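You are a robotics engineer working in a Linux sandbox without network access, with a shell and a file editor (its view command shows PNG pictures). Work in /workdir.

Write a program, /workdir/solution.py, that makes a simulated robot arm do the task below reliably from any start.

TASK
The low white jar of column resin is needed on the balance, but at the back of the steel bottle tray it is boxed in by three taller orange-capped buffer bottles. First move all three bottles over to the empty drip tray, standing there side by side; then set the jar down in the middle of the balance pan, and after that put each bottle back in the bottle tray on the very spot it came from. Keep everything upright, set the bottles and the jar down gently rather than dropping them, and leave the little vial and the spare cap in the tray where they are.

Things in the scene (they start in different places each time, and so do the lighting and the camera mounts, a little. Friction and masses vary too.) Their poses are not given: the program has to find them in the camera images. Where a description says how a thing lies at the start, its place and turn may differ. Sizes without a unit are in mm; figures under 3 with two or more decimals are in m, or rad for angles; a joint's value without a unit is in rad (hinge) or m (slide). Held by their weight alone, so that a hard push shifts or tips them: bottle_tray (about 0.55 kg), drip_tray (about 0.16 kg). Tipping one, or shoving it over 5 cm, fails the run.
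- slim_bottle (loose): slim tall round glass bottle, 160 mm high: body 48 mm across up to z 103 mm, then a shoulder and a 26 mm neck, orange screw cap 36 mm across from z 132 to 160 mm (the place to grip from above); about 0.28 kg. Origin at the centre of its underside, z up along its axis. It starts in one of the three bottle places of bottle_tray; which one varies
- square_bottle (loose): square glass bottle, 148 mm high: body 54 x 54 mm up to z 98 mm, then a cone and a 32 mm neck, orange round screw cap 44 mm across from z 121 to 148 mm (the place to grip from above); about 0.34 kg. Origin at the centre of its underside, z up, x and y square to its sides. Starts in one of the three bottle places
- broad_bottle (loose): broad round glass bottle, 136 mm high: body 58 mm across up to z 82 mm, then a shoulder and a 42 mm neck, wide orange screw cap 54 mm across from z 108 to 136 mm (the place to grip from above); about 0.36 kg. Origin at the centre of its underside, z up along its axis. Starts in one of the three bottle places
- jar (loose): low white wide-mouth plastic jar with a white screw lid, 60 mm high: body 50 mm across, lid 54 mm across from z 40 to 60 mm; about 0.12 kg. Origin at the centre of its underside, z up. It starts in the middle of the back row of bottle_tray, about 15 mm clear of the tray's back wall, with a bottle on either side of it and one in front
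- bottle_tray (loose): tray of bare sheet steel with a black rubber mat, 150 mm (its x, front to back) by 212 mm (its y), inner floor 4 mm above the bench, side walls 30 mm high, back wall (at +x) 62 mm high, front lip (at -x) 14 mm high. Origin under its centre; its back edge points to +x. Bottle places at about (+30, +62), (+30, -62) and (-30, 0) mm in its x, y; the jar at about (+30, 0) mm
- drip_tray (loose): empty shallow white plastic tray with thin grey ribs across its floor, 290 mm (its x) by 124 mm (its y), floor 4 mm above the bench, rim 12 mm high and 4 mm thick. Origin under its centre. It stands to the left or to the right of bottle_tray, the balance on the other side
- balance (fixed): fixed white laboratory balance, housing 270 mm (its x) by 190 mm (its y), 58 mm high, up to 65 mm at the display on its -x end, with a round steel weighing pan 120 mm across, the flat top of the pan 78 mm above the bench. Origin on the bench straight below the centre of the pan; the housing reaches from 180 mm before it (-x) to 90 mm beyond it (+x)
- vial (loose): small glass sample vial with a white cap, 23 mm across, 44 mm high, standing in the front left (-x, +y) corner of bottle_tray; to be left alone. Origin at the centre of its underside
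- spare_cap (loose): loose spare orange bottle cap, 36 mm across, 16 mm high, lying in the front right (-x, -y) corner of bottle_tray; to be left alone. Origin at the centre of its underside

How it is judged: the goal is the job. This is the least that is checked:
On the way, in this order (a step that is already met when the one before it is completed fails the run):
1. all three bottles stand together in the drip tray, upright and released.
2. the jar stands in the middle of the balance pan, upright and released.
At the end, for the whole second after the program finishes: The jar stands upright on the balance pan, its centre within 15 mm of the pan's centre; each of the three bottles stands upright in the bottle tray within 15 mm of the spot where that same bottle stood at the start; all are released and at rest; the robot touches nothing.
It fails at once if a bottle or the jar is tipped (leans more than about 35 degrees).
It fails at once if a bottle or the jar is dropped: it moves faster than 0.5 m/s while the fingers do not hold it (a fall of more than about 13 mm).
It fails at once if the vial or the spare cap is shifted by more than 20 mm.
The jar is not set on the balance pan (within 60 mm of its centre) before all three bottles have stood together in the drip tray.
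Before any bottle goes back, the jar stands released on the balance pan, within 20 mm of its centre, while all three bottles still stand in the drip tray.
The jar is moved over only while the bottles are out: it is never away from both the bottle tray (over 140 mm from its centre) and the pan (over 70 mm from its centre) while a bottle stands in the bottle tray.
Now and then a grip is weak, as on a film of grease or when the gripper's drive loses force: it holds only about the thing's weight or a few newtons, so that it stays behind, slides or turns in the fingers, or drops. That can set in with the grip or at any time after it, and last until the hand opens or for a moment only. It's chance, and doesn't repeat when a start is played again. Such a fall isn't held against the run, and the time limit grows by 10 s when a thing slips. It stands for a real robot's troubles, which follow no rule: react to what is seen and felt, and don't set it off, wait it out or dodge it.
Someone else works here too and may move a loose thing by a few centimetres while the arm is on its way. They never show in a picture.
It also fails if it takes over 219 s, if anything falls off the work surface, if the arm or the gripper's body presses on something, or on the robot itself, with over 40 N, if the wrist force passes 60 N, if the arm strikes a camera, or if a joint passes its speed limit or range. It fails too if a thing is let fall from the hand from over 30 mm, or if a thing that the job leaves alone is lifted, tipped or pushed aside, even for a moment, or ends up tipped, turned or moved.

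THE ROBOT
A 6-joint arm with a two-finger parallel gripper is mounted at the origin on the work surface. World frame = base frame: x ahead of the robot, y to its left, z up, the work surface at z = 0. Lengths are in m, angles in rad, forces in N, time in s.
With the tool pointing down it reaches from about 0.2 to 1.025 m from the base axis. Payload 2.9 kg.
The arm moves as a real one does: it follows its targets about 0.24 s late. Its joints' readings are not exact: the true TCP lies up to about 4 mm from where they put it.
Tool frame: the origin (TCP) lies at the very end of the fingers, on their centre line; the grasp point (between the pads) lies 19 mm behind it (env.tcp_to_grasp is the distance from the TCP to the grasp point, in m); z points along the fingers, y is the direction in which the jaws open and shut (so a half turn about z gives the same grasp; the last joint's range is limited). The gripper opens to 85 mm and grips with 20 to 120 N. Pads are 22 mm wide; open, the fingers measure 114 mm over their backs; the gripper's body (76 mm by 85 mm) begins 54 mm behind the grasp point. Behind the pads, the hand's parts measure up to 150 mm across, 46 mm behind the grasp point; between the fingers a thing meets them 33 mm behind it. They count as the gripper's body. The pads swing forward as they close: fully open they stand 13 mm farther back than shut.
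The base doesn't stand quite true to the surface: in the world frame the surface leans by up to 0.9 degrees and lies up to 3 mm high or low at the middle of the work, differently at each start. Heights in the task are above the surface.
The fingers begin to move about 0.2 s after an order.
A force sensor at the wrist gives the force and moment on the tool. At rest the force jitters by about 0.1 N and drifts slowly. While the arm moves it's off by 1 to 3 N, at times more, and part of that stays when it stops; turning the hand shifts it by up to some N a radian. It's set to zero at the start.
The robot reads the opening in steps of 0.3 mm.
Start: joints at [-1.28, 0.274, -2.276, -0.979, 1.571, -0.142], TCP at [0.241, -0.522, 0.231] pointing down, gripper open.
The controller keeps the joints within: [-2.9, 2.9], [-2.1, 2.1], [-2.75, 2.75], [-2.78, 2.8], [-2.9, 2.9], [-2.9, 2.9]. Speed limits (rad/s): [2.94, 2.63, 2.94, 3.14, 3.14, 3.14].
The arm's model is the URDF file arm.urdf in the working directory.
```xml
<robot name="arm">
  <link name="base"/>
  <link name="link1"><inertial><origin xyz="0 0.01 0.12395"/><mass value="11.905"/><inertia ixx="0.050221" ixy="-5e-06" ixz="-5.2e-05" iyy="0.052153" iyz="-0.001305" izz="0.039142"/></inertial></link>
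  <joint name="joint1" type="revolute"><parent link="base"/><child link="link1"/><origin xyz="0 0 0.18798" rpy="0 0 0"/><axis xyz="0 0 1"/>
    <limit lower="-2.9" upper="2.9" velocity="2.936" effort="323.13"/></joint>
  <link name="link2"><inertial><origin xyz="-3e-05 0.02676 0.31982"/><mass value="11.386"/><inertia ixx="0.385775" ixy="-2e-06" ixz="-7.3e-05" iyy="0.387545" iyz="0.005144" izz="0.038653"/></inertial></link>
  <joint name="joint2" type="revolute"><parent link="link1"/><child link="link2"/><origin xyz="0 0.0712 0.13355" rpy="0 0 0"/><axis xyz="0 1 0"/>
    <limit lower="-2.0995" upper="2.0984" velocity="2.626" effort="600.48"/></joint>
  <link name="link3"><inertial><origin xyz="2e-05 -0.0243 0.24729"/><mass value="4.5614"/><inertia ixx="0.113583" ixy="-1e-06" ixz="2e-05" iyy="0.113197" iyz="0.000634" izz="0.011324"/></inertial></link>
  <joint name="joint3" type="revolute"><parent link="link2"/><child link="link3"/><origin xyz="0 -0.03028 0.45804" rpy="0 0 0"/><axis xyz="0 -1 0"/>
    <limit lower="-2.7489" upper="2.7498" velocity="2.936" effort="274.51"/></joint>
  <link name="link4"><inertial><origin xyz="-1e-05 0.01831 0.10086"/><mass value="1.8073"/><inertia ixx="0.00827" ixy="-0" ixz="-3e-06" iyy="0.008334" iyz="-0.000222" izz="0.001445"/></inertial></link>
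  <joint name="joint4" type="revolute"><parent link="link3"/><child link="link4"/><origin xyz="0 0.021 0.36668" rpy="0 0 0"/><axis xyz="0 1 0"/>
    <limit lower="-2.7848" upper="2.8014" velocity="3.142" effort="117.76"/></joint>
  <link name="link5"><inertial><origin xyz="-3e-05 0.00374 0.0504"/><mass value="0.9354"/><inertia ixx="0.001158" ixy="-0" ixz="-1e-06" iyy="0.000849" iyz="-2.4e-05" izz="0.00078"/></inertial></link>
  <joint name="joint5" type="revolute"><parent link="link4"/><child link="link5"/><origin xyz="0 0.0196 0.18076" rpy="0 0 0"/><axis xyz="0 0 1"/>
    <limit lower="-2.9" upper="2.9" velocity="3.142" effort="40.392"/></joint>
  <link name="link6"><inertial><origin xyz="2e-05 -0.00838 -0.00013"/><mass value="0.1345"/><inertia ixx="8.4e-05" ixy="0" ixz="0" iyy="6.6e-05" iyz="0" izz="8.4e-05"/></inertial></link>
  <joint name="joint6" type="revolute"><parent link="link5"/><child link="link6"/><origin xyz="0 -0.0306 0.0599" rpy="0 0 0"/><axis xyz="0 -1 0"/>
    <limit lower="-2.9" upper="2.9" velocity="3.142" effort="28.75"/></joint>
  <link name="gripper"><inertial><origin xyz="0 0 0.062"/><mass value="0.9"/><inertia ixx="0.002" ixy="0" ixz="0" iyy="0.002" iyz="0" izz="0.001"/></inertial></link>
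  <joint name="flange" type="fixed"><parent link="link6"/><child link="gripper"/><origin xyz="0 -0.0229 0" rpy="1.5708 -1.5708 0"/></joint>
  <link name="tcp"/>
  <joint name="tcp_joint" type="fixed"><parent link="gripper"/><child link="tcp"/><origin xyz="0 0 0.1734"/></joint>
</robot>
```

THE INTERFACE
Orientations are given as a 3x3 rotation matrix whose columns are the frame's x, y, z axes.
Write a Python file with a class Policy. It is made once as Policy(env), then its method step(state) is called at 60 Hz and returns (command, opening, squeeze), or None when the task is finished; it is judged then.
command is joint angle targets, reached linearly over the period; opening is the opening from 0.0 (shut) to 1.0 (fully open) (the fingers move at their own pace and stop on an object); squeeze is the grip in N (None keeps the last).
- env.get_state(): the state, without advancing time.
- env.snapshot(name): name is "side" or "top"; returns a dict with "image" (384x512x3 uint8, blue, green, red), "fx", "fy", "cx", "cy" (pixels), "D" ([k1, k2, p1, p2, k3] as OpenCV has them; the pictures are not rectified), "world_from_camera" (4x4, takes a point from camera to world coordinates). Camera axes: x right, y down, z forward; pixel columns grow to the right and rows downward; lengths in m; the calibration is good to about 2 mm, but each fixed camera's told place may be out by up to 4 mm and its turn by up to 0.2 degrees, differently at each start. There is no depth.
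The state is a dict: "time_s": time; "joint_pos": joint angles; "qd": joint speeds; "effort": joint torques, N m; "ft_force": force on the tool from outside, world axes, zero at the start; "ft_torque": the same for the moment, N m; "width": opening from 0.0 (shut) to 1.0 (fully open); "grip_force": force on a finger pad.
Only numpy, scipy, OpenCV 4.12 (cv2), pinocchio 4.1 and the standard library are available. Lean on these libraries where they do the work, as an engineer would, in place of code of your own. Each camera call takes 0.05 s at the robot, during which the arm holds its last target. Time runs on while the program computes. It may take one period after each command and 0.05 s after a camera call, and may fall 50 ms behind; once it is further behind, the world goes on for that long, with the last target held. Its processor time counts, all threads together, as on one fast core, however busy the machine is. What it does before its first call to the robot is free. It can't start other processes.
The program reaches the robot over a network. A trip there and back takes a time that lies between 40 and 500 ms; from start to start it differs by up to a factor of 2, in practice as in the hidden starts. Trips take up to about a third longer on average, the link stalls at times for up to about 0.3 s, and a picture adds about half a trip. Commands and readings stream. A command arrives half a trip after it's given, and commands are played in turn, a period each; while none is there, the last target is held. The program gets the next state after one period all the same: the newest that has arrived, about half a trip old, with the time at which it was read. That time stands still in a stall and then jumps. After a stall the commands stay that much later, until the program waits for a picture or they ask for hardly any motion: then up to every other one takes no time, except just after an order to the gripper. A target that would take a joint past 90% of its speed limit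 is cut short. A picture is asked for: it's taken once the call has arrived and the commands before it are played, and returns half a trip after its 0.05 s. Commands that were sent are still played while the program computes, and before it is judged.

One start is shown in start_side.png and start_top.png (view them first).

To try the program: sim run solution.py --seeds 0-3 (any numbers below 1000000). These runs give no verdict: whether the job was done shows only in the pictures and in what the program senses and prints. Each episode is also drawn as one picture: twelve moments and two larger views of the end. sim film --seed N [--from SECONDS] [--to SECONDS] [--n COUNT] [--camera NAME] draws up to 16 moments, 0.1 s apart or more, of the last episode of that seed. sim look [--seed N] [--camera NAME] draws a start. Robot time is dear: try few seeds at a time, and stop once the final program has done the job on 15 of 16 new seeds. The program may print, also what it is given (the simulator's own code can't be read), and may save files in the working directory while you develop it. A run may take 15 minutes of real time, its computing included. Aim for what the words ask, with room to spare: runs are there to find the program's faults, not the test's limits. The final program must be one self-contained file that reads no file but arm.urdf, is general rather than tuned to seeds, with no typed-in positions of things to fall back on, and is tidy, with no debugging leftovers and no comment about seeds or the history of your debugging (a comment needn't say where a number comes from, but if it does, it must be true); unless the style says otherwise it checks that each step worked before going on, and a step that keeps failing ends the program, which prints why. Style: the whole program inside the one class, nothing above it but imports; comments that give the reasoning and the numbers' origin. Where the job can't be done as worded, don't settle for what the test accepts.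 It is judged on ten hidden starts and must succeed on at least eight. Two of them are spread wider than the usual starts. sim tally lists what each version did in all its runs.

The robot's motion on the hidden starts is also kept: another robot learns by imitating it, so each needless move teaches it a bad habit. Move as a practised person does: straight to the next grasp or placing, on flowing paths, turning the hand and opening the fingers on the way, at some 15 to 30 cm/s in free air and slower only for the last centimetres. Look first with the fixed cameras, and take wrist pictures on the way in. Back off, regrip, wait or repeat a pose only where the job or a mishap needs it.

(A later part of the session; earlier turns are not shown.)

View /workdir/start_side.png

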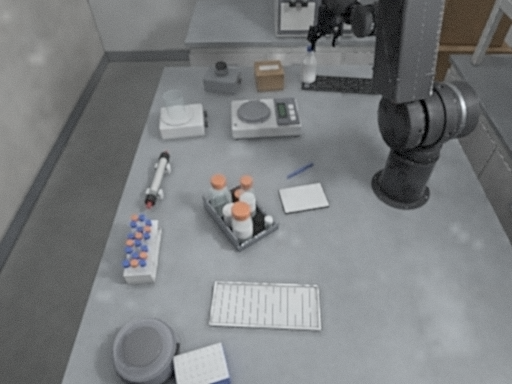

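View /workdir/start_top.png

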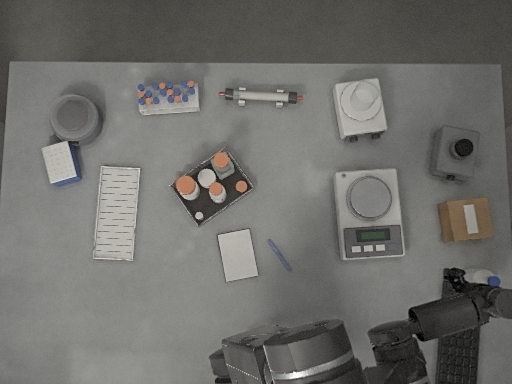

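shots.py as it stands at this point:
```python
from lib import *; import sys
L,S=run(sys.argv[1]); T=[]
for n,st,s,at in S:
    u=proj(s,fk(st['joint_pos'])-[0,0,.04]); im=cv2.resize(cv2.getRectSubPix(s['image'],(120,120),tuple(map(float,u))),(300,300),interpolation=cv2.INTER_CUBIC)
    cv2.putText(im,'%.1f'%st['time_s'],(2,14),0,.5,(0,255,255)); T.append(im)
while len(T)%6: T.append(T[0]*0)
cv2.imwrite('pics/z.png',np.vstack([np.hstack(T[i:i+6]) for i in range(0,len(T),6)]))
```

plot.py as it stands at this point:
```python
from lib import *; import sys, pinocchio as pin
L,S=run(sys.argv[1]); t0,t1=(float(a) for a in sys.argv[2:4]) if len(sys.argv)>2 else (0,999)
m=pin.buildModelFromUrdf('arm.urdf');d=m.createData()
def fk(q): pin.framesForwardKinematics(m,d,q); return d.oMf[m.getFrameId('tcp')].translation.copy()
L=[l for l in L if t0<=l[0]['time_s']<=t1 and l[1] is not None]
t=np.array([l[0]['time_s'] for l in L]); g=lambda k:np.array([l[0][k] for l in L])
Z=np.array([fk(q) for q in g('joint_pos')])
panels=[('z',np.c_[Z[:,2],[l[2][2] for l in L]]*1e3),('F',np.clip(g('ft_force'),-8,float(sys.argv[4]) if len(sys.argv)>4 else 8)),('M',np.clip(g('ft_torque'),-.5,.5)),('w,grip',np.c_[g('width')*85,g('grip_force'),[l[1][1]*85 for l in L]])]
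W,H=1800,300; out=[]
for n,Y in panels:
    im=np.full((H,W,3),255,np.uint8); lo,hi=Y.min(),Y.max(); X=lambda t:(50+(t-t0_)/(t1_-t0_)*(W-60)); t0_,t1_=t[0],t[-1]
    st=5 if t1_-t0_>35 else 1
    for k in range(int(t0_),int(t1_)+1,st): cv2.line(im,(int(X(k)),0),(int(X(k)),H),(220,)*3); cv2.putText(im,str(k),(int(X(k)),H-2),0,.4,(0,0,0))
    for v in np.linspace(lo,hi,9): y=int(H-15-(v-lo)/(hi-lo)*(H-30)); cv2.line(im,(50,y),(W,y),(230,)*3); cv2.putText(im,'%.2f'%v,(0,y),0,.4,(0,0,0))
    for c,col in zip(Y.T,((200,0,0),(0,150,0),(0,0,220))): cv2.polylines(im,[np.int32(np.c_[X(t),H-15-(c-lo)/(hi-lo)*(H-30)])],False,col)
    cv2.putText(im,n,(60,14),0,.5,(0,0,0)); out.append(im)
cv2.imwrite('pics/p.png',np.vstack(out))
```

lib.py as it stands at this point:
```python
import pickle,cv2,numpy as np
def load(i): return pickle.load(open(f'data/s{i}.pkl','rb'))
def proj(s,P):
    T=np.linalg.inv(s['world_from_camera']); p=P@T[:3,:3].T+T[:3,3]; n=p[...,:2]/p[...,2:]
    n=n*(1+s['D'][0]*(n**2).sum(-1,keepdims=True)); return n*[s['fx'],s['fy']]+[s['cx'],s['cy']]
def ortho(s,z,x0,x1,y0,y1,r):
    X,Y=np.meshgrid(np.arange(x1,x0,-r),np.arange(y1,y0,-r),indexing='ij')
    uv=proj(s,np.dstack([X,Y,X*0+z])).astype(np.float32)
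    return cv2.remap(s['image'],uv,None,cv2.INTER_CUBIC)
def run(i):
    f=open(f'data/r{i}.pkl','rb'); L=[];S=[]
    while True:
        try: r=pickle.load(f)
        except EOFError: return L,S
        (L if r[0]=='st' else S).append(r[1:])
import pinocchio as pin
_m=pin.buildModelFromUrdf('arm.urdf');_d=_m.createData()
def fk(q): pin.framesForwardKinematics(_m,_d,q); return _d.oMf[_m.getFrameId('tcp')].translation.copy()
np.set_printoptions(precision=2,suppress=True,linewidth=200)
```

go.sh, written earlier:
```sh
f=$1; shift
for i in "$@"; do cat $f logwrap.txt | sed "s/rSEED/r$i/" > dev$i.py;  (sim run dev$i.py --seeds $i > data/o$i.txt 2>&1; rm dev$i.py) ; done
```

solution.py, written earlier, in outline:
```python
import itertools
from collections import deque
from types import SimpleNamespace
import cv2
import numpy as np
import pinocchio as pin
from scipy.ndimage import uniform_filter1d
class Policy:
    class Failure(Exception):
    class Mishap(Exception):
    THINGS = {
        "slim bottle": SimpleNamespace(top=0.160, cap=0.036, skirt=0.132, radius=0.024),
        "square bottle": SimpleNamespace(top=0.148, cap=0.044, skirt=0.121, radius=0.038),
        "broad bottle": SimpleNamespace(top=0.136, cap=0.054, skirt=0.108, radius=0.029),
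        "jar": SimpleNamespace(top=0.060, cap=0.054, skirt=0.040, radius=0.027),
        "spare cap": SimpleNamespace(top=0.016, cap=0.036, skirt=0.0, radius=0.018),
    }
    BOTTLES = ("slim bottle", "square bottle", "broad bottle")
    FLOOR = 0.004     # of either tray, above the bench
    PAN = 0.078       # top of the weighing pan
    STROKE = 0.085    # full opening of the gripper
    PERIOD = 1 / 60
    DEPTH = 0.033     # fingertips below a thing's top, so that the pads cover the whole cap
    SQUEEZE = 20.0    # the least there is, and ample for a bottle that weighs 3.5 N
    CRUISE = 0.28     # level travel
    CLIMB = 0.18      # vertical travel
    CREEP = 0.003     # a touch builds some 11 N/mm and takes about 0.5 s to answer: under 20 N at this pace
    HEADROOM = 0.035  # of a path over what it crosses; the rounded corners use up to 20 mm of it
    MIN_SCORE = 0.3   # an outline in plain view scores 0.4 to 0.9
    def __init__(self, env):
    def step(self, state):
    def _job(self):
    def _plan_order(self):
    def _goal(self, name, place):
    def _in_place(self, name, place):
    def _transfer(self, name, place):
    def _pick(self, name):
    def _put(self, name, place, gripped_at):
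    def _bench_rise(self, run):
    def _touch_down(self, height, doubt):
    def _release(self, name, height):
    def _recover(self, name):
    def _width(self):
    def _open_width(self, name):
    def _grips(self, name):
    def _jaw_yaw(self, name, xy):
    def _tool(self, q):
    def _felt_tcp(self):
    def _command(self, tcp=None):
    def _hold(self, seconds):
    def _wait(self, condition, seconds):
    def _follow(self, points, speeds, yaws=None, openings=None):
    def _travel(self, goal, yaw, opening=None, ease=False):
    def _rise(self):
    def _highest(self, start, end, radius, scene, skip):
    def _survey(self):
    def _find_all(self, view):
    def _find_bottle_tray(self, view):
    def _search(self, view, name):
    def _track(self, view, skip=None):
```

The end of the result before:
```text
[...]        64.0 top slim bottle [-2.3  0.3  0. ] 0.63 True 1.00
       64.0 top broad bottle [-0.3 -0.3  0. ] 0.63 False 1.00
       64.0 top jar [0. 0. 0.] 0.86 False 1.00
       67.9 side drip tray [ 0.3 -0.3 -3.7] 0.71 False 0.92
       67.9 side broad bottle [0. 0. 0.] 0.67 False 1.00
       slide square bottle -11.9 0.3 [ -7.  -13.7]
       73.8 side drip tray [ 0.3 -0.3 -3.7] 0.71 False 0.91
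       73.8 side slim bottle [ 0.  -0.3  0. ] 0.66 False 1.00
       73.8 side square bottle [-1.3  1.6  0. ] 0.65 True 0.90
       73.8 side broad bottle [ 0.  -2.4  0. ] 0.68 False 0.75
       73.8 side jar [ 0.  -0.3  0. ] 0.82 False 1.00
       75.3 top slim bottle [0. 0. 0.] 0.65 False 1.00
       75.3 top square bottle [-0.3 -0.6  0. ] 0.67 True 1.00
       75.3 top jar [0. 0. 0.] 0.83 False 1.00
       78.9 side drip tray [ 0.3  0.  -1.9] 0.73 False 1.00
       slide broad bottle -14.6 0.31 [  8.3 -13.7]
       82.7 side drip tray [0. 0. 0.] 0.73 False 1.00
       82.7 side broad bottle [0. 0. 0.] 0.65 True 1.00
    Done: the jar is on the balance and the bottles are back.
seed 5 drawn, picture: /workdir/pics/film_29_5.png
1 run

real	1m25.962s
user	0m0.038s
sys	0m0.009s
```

```bash
cd /workdir; time bash go.sh solution.py 2 6 11 14; for i in 2 6 11 14; do grep -v '^       [0-9]' data/o$i.txt; done; python3 shots.py 11; python3 plot.py 5 0 30 25
```

View /workdir/pics/z.png

View /workdir/pics/p.png

```text
seed 2: ran (23.47 s, 0.35 s of it while the program computed)
  peaks (forces smoothed over 0.04 s; joint_speed as a share of its limit): {'wrist_N': 15.25, 'joint_speed': 0.38}; upsets: ['drip_tray was moved 19 mm at 7.7 s']
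  printed:
    7.6 s: the drip tray has moved.
       slide broad bottle -6.6 0.36 [10.3 -7.2]
    16.0 s: the slim bottle slipped from the grip.
    Stopped: no recovery.
seed 2 drawn, picture: /workdir/pics/film_30_2.png
1 run
seed 6: ran (76.72 s, 0.67 s of it while the program computed)
  peaks (forces smoothed over 0.04 s; joint_speed as a share of its limit): {'wrist_N': 24.39, 'joint_speed': 0.52}
  printed:
       slide square bottle -14.0 0.28 [  1.7 -10.3]
       slide broad bottle -14.3 0.26 [ -3. -13.]
       slide slim bottle -20.1 0.12 [ -5.4 -15.3]
       slide jar -4.9 0.38 [23.3 -8. ]
       slide slim bottle -10.5 0.12 [  5. -10.]
       slide broad bottle -14.0 0.16 [ -6.7 -15.3]
       slide square bottle -8.7 0.29 [-3.  -8.3]
    Done: the jar is on the balance and the bottles are back.
seed 6 drawn, picture: /workdir/pics/film_31_6.png
1 run
seed 11: ran (14.78 s, 0.35 s of it while the program computed)
  peaks (forces smoothed over 0.04 s; joint_speed as a share of its limit): {'wrist_N': 8.08, 'joint_speed': 0.19}
  printed:
    6.5 s: the broad bottle slipped from the grip.
    Stopped: no recovery.
seed 11 drawn, picture: /workdir/pics/film_32_11.png
1 run
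seed 14: ran (86.28 s, 0.64 s of it while the program computed)
  peaks (forces smoothed over 0.04 s; joint_speed as a share of its limit): {'wrist_N': 21.12, 'joint_speed': 0.38}
  printed:
       slide broad bottle -18.5 0.25 [  4.  -12.7]
       slide slim bottle -12.9 0.13 [-11.  -10.4]
       slide square bottle -16.4 0.18 [  5.  -11.3]
       slide jar 2.1 0.29 [17.   3.3]
       slide square bottle -9.6 0.17 [-14.3 -16. ]
       slide slim bottle -5.5 0.2 [-12.3  -9. ]
       slide broad bottle -3.9 0.3 [ 5.4 -2.8]
    Done: the jar is on the balance and the bottles are back.
seed 14 drawn, picture: /workdir/pics/film_33_14.png
1 run

real	3m54.433s
user	0m0.141s
sys	0m0.064s
```

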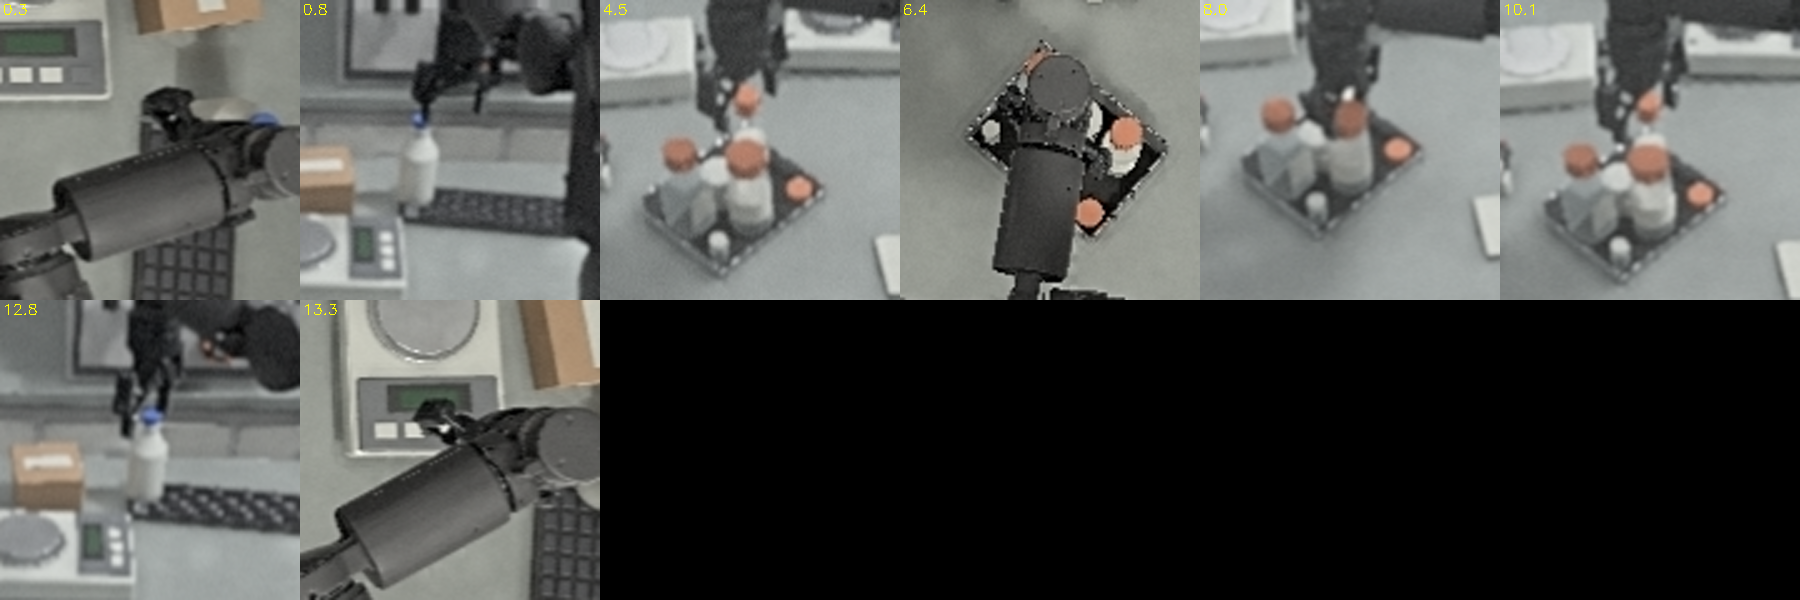

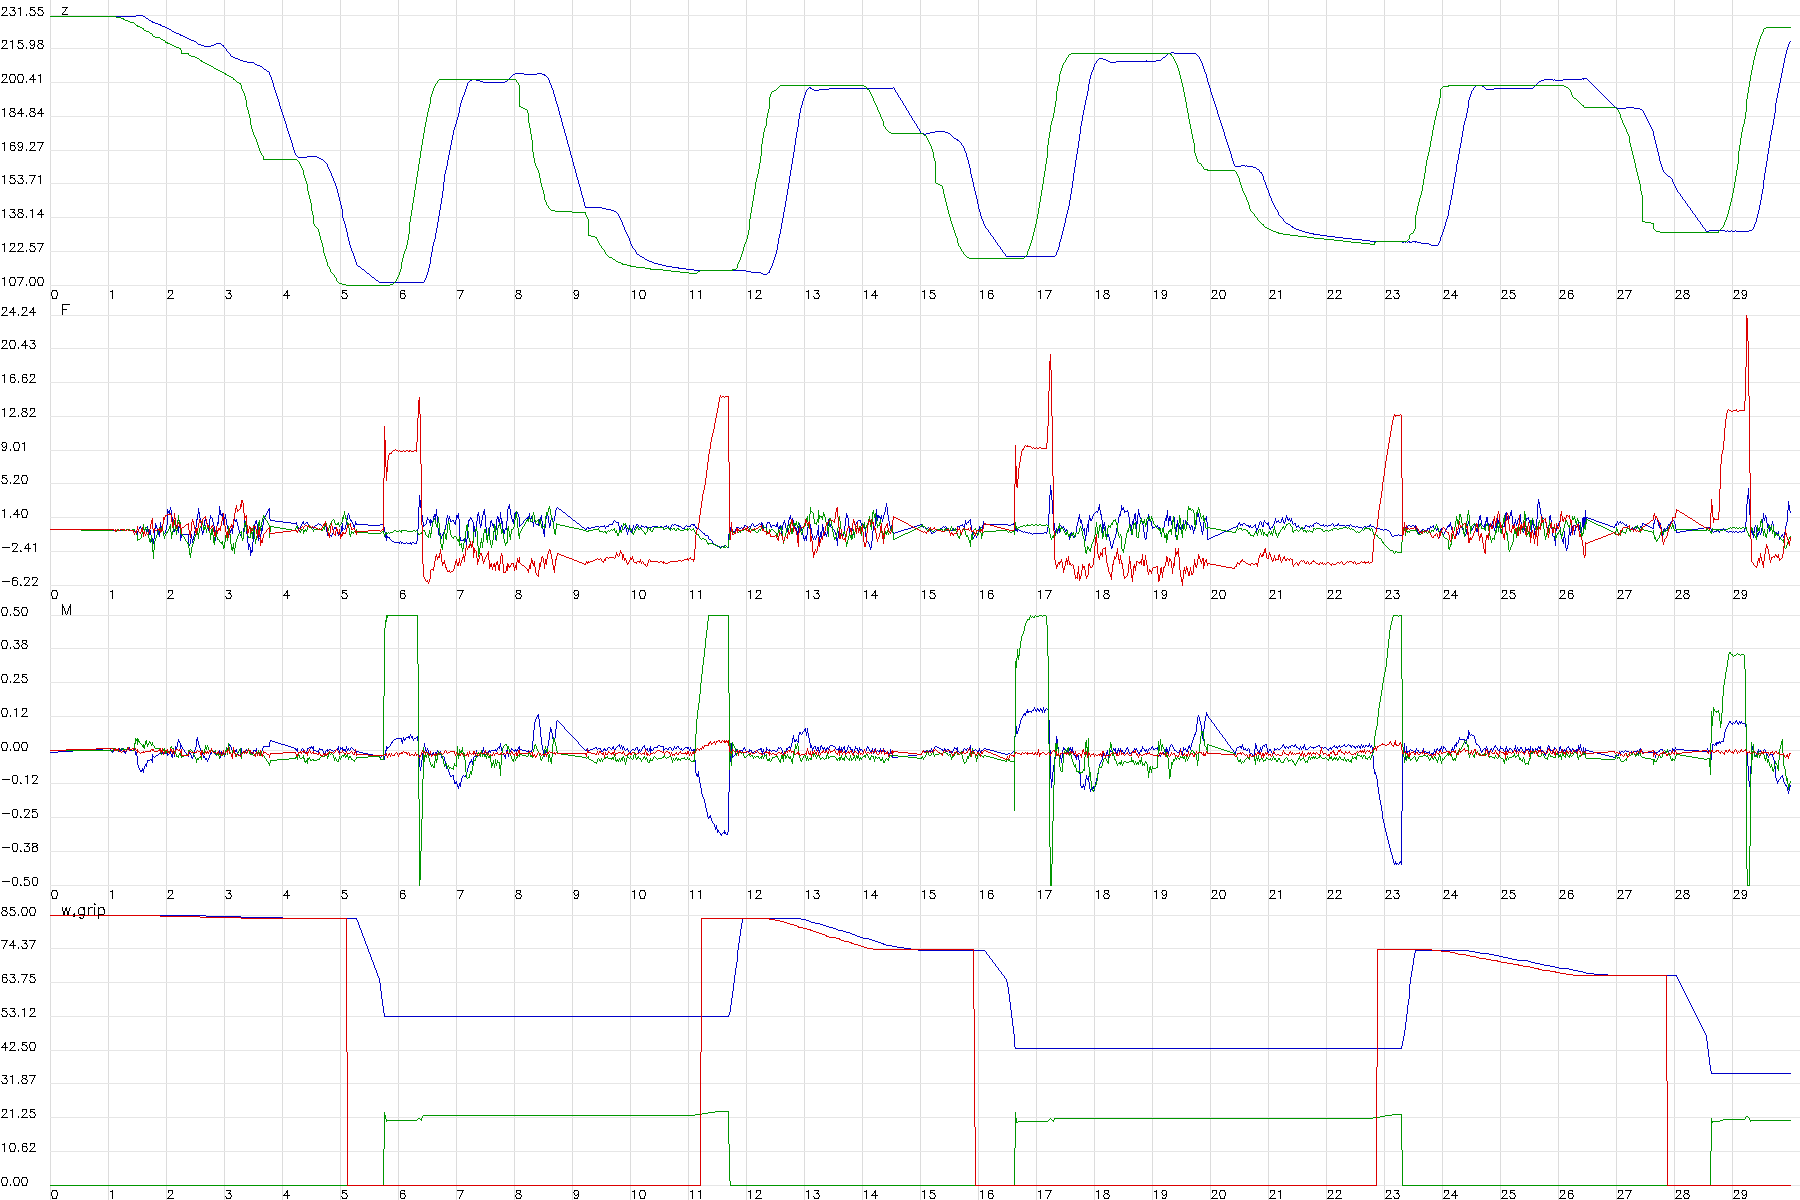

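```bash
cd /workdir; cat data/o2.txt; python3 -c "
from lib import *
for i,a,b in ((2,15.6,16.3),(11,5.9,6.9)):
  L,S=run(i)
  for l in L:
    if a<l[0]['time_s']<b: print('%.2f'%l[0]['time_s'],l[3][15:],l[0]['ft_force'],'%.1f %.1f'%(l[0]['width']*85,l[0]['grip_force']))
  print()
for i in (5,6,14):
  L,S=run(i); seg=[]
  for l in L:
    if '_put/_travel' in l[3] or '_touch' in l[3]: seg.append((l[0]['grip_force'],l[0]['width']*85))
    elif seg:
      a=np.array(seg)[55:-6]; print(i,'grip %.3f..%.3f  w %.1f..%.1f  max step %.3f'%(a[:,0].min(),a[:,0].max(),a[:,1].min(),a[:,1].max(),abs(np.diff(a[:,0])).max())); seg=[]
"; python3 shots.py 6
```

View /workdir/pics/z.png

```text
seed 2: ran (23.47 s, 0.35 s of it while the program computed)
  peaks (forces smoothed over 0.04 s; joint_speed as a share of its limit): {'wrist_N': 15.25, 'joint_speed': 0.38}; upsets: ['drip_tray was moved 19 mm at 7.7 s']
  printed:
       0.0 side drip tray [  2.4   2.3 -13. ] 0.78 True 0.83
       0.0 side slim bottle [ 0. -2.  0.] 0.60 True 0.81
       0.0 side square bottle [-0.3 -1.6  0. ] 0.62 True 1.00
       0.0 side broad bottle [0.3 2.  0. ] 0.62 True 0.85
       3.5 side drip tray [0. 0. 0.] 0.77 False 0.79
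       3.5 side slim bottle [-0.3  0.3  0. ] 0.60 False 0.81
       3.5 side square bottle [0.4 0.6 0. ] 0.63 False 1.00
       3.5 side broad bottle [0. 0. 0.] 0.62 False 0.85
       5.0 top drip tray [-2.  0.  0.] 0.87 False 0.69
       5.0 top slim bottle [ 0.  -0.7  0. ] 0.59 False 0.61
       5.0 top square bottle [0.  0.7 0. ] 0.63 False 1.00
       7.6 side drip tray [11.5 -8.   5.6] 0.72 False 0.83
    7.6 s: the drip tray has moved.
       7.6 side slim bottle [-0.3  3.3  0. ] 0.61 False 1.00
       7.6 side square bottle [0.3 0.  0. ] 0.63 False 1.00
       slide broad bottle -6.6 0.36 [10.3 -7.2]
       14.1 side drip tray [  4.4  -1.6 -11.1] 0.78 False 0.67
       14.1 side slim bottle [-0.4  3.3  0. ] 0.60 False 1.00
       14.1 side square bottle [0.3 0.7 0. ] 0.62 False 1.00
       15.5 top drip tray [ 5.3 -1.  -3.7] 0.84 False 0.85
       15.5 top broad bottle [4.4 2.  0. ] 0.58 True 1.00
    16.0 s: the slim bottle slipped from the grip.
    Stopped: no recovery.
seed 2 drawn, picture: /workdir/pics/film_30_2.png
1 run
15.93 _pick/_wait [-0.06  0.09  0.16] 51.7 0.0
15.95 _pick/_wait [ 0.02 -0.13  0.13] 49.2 0.0
15.97 _pick/_wait [-0.38 -0.15  0.15] 46.7 0.0
15.97 _pick/_wait [-0.38 -0.15  0.15] 46.7 0.0
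15.97 _pick/_wait [-0.88  0.18  1.09] 45.5 0.5
15.99 _pick/_wait [-0.85 -0.09  0.7 ] 43.0 0.3
16.01 _pick/_hold [-0.85  0.01  0.84] 40.5 0.3
16.02 _recover/_hold [-0.79 -0.    0.86] 38.0 0.3
16.04 _recover/_hold [-2.88  0.65  5.06] 35.5 17.7
16.08 _recover/_hold [-1.23  0.24  3.38] 35.3 19.6
16.10 _recover/_hold [-1.36  0.27  3.93] 35.3 19.7
16.12 _recover/_hold [-1.46  0.19  4.69] 35.3 19.8
16.13 _recover/_hold [-1.57  0.23  5.32] 35.3 19.9
16.14 _recover/_hold [-1.64  0.25  5.78] 35.3 19.9
16.16 _recover/_hold [-1.77  0.25  6.33] 35.3 20.0
16.18 _recover/_hold [-1.83  0.26  6.99] 35.3 20.0
16.19 _recover/_hold [-1.73  0.29  7.5 ] 35.3 20.1
16.21 _recover/_hold [-1.72  0.24  7.7 ] 35.3 20.1
16.23 _recover/_hold [-1.76  0.18  8.07] 35.3 20.2
16.25 _recover/_hold [-1.88  0.25  8.07] 35.3 20.2
16.27 _recover/_hold [-1.81  0.22  8.06] 35.3 20.2
16.28 _recover/_hold [-1.82  0.28  8.03] 35.3 20.2

6.38 _pick/_wait [ 0.03 -0.06  0.23] 63.6 0.0
6.40 _pick/_wait [ 0.15 -0.08  0.22] 61.4 0.0
6.42 _pick/_hold [1.98 4.53 3.12] 58.9 1.5
6.43 _pick/_hold [1.   1.87 1.95] 56.4 1.0
6.45 _recover/_hold [0.31 0.17 0.85] 53.9 0.1
6.47 _recover/_hold [-0.71 -1.33  6.52] 53.0 19.8
6.48 _recover/_hold [-1.23 -0.3   6.71] 53.0 19.7
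6.50 _recover/_hold [-0.9  -0.21  5.07] 53.0 20.1
6.52 _recover/_hold [-1.23 -0.11  7.05] 53.0 20.1
6.53 _recover/_hold [-1.27 -0.17  8.09] 53.0 20.2
6.54 _recover/_hold [-1.34 -0.1   8.28] 53.0 20.2
6.56 _recover/_hold [-1.54 -0.13  8.22] 53.0 20.2
6.58 _recover/_hold [-1.56 -0.27  8.05] 53.0 20.2
6.59 _recover/_hold [-1.33  0.04  7.9 ] 53.0 20.2
6.61 _recover/_hold [-1.46 -0.01  8.06] 53.0 20.2
6.62 _recover/_hold [-1.57  0.02  8.09] 53.0 20.2
6.64 _recover/_hold [-1.54 -0.02  8.1 ] 53.0 20.2
6.67 _recover/_hold [-1.57 -0.06  8.07] 53.0 20.2
6.69 _recover/_hold [-1.62 -0.11  8.08] 53.0 20.2
6.71 _recover/_hold [-1.54 -0.06  7.97] 53.0 20.2
6.72 _recover/_hold [-1.27  0.05  7.84] 53.0 20.2
6.74 _recover/_hold [-1.41  0.05  7.98] 53.0 20.2
6.76 _recover/_hold [-1.43  0.1   7.94] 53.0 20.2
6.78 _recover/_hold [-1.44  0.1   7.99] 53.0 20.2
6.78 _recover/_hold [-1.49  0.03  7.91] 53.0 20.2
6.80 _recover/_hold [-1.46 -0.03  7.94] 53.0 20.2
6.82 _recover/_hold [-1.56  0.07  7.96] 53.0 20.2
6.83 _recover/_hold [-1.58  0.03  8.07] 53.0 20.2
6.85 _recover/_hold [-1.49  0.03  8.05] 53.0 20.2
6.87 _recover/_hold [-1.58  0.01  8.1 ] 53.0 20.2
6.88 _recover/_hold [-1.58 -0.06  8.13] 53.0 20.2

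5 grip 21.833..21.847  w 53.0..53.0  max step 0.007
5 grip 20.963..20.989  w 43.0..43.0  max step 0.016
5 grip 20.261..20.275  w 35.0..35.0  max step 0.007
5 grip 21.301..21.333  w 53.0..53.0  max step 0.006
5 grip 20.291..20.303  w 35.0..35.0  max step 0.010
5 grip 20.980..21.000  w 43.0..43.0  max step 0.018
5 grip 21.779..21.806  w 53.0..53.0  max step 0.005
6 grip 20.879..20.920  w 43.0..43.0  max step 0.007
6 grip 21.729..21.760  w 53.0..53.0  max step 0.020
6 grip 20.356..20.385  w 35.0..35.0  max step 0.015
6 grip 21.333..21.346  w 53.0..53.0  max step 0.003
6 grip 20.361..20.422  w 35.0..35.0  max step 0.031
6 grip 21.755..21.771  w 53.0..53.0  max step 0.010
6 grip 20.889..20.915  w 43.0..43.0  max step 0.013
14 grip 21.716..21.726  w 53.0..53.0  max step 0.008
14 grip 20.358..20.372  w 35.0..35.0  max step 0.013
14 grip 20.976..21.023  w 43.0..43.0  max step 0.022
14 grip 21.246..21.265  w 53.0..53.0  max step 0.007
14 grip 20.985..21.042  w 43.0..43.0  max step 0.013
14 grip 20.367..20.390  w 35.0..35.0  max step 0.006
14 grip 21.682..21.719  w 53.0..53.0  max step 0.006
```

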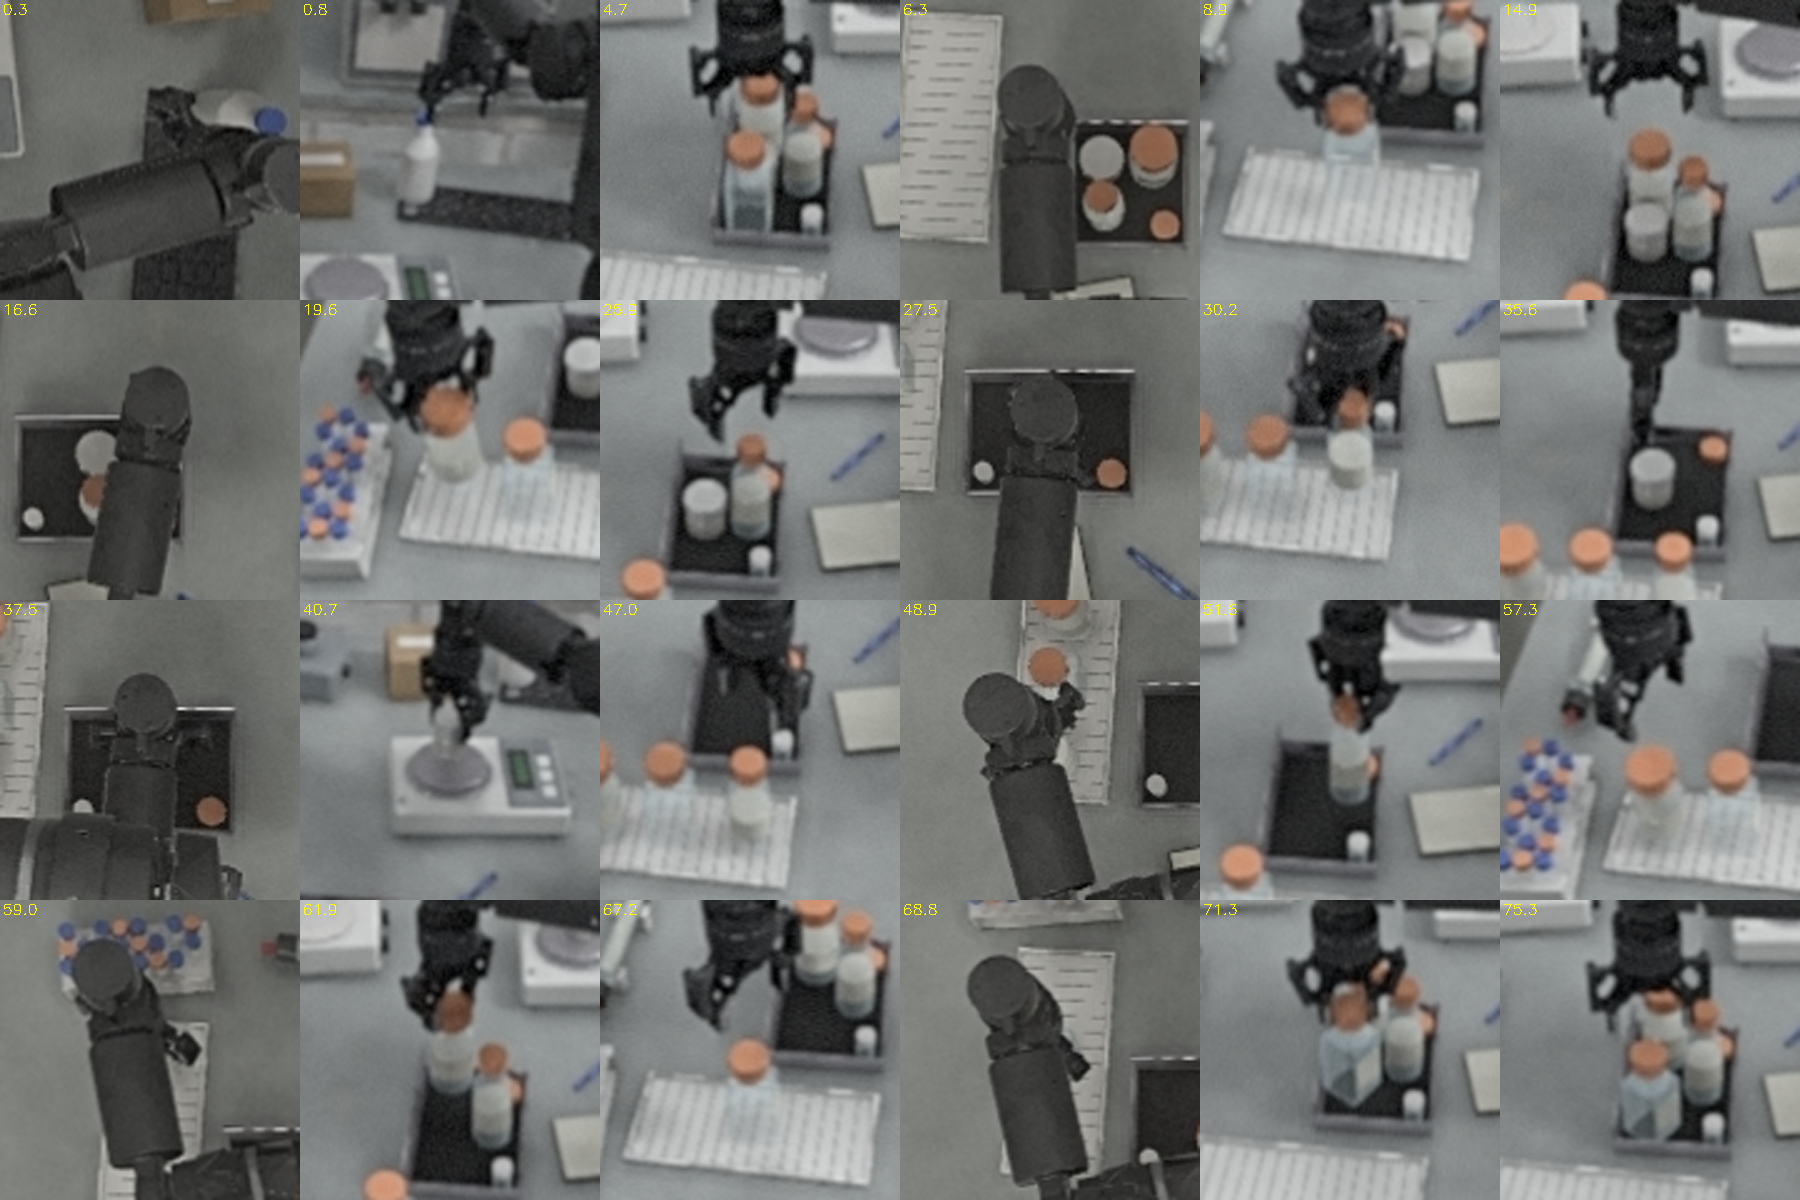

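```bash
cd /workdir; cat > stats.py <<'E'
import re,sys,numpy as np,collections
D=collections.defaultdict(list)
for i in sys.argv[1:]:
  for l in open(f'data/o{i}.txt'):
    m=re.match(r'\s+([\d.]+) (side|top) (.*) \[(.*)\] (\S+) (\w+) (\S+)',l)
    if m:
      d=np.array(m[4].split(),float); D[m[2],m[3] if 'tray' in m[3] else m[3].split()[-1],m[6]].append((np.hypot(*d[:2]),float(m[5]),float(m[7]),int(i),float(m[1])))
for k,v in sorted(D.items()):
  v=np.array(v); print(k,len(v),'top d',[('%.1f'%r[0],int(r[3]),float(r[4])) for r in v[np.argsort(-v[:,0])[:4]]],'low score',[(float(r[1]),float(r[2]),int(r[3])) for r in v[np.argsort(v[:,1])[:2]]])
E
python3 stats.py 5 6 11 14
python3 -c "
from lib import *
import solution
L,S=run(2)
for l in L:
  if 7.0<l[0]['time_s']<8.3: print(round(l[0]['time_s'],2),(fk(l[0]['joint_pos'])-[*S[1][3]['drip tray'][:2],0])*1e3) if int(l[0]['time_s']*60)%6==0 else 0
class E:
  def snapshot(s,n): return s.s
for i in (5,6,14,0):
  L,S=run(i); e=E(); p=solution.Policy(e); p.shapes['balance']=[(p._box((-.073,.073),(-.104,.104),(.012,)),-1)]; out={'top':[],'side':[]}
  for n,st,s,at in S:
    e.s=s; v=p._look(n); p.at=at; p.state=st; h=p._hidden(v,'drip tray',p._tool(st['joint_pos'])); p.at['balance']=at['bottle tray']
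    q,sc=p._match(v,'balance',at['bottle tray'],0,.04,h); out[n].append([*(q-at['bottle tray'])[:2]*1e3,sc,p._share_shown(v,'balance',h)])
  for n,o in out.items(): o=np.array(o); o=o[o[:,3]>.5]; print(i,n,len(o),o.min(0),o.max(0))
"
```

```text
('side', 'bottle', 'False') 78 top d [('26.8', 14, 74.7), ('5.7', 6, 70.8), ('3.3', 14, 69.2), ('2.4', 5, 73.8)] low score [(0.01, 0.65, 14), (0.42, 0.56, 14)]
('side', 'bottle', 'True') 29 top d [('5.6', 14, 28.0), ('5.0', 5, 26.5), ('4.8', 5, 38.5), ('4.5', 5, 14.5)] low score [(0.4, 0.68, 14), (0.47, 0.97, 6)]
('side', 'drip tray', 'False') 46 top d [('1.0', 6, 35.0), ('0.9', 6, 29.7), ('0.9', 6, 46.4), ('0.8', 6, 19.0)] low score [(0.55, 1.0, 11), (0.59, 0.86, 14)]
('side', 'drip tray', 'True') 4 top d [('7.0', 5, 0.0), ('3.4', 14, 0.0), ('2.6', 11, 0.0), ('0.7', 6, 0.0)] low score [(0.62, 1.0, 11), (0.66, 1.0, 14)]
('side', 'jar', 'False') 14 top d [('4.3', 14, 74.7), ('2.3', 6, 25.3), ('2.0', 14, 21.6), ('2.0', 6, 35.0)] low score [(0.77, 0.68, 14), (0.82, 1.0, 5)]
('side', 'jar', 'True') 5 top d [('6.8', 5, 50.3), ('6.5', 14, 64.1), ('5.7', 6, 14.2), ('4.8', 14, 16.4)] low score [(0.68, 1.0, 14), (0.81, 1.0, 5)]
('top', 'bottle', 'False') 25 top d [('4.2', 6, 68.3), ('1.7', 5, 16.1), ('1.6', 14, 65.9), ('1.6', 6, 48.2)] low score [(0.45, 0.76, 6), (0.49, 0.54, 5)]
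('top', 'bottle', 'True') 15 top d [('7.3', 6, 58.5), ('5.7', 5, 16.1), ('5.0', 5, 40.3), ('4.7', 5, 28.0)] low score [(0.44, 1.0, 6), (0.56, 1.0, 6)]
('top', 'drip tray', 'False') 16 top d [('1.0', 6, 48.2), ('0.7', 5, 28.0), ('0.7', 6, 36.9), ('0.4', 5, 16.1)] low score [(0.74, 1.0, 11), (0.74, 0.8, 6)]
('top', 'jar', 'False') 7 top d [('2.3', 6, 5.8), ('0.3', 6, 58.5), ('0.3', 6, 68.3), ('0.0', 5, 75.3)] low score [(0.53, 1.0, 14), (0.54, 1.0, 14)]
('top', 'jar', 'True') 3 top d [('9.8', 6, 48.2), ('3.3', 14, 54.6), ('2.7', 5, 52.0)] low score [(0.53, 1.0, 14), (0.6, 1.0, 6)]
7.01 [116.16 118.14 191.57]
7.1 [112.98  96.19 196.58]
7.3 [102.29  44.88 200.82]
7.4 [ 97.67  22.72 201.11]
7.5 [ 94.64   6.22 194.23]
8.0 [ 91.82  -9.4  142.45]
8.1 [ 92.08  -9.8  142.27]
8.21 [ 92.28 -10.2  142.49]
5 top 5 [-8.3   0.    0.8   0.61] [4.   1.   0.87 1.  ]
5 side 16 [ -2.   -17.7    0.56   0.53] [ 0.3  13.    0.82  0.95]
6 top 5 [0.1  0.3  0.81 0.58] [3.7  2.3  0.88 1.  ]
6 side 13 [ -1.   -15.     0.65   0.58] [  2.   -11.7    0.87   0.85]
14 top 5 [ 0.7  -1.    0.79  0.56] [3.3  0.3  0.84 1.  ]
14 side 12 [ -6.   -21.6    0.74   0.52] [ 6.3  24.7   0.84  0.96]
0 top 12 [-3.   -1.    0.75  0.5 ] [10.3   5.7   0.83  1.  ]
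0 side 15 [-17.3  -14.4    0.57   0.57] [-6.3  -9.3   0.76  0.94]
```

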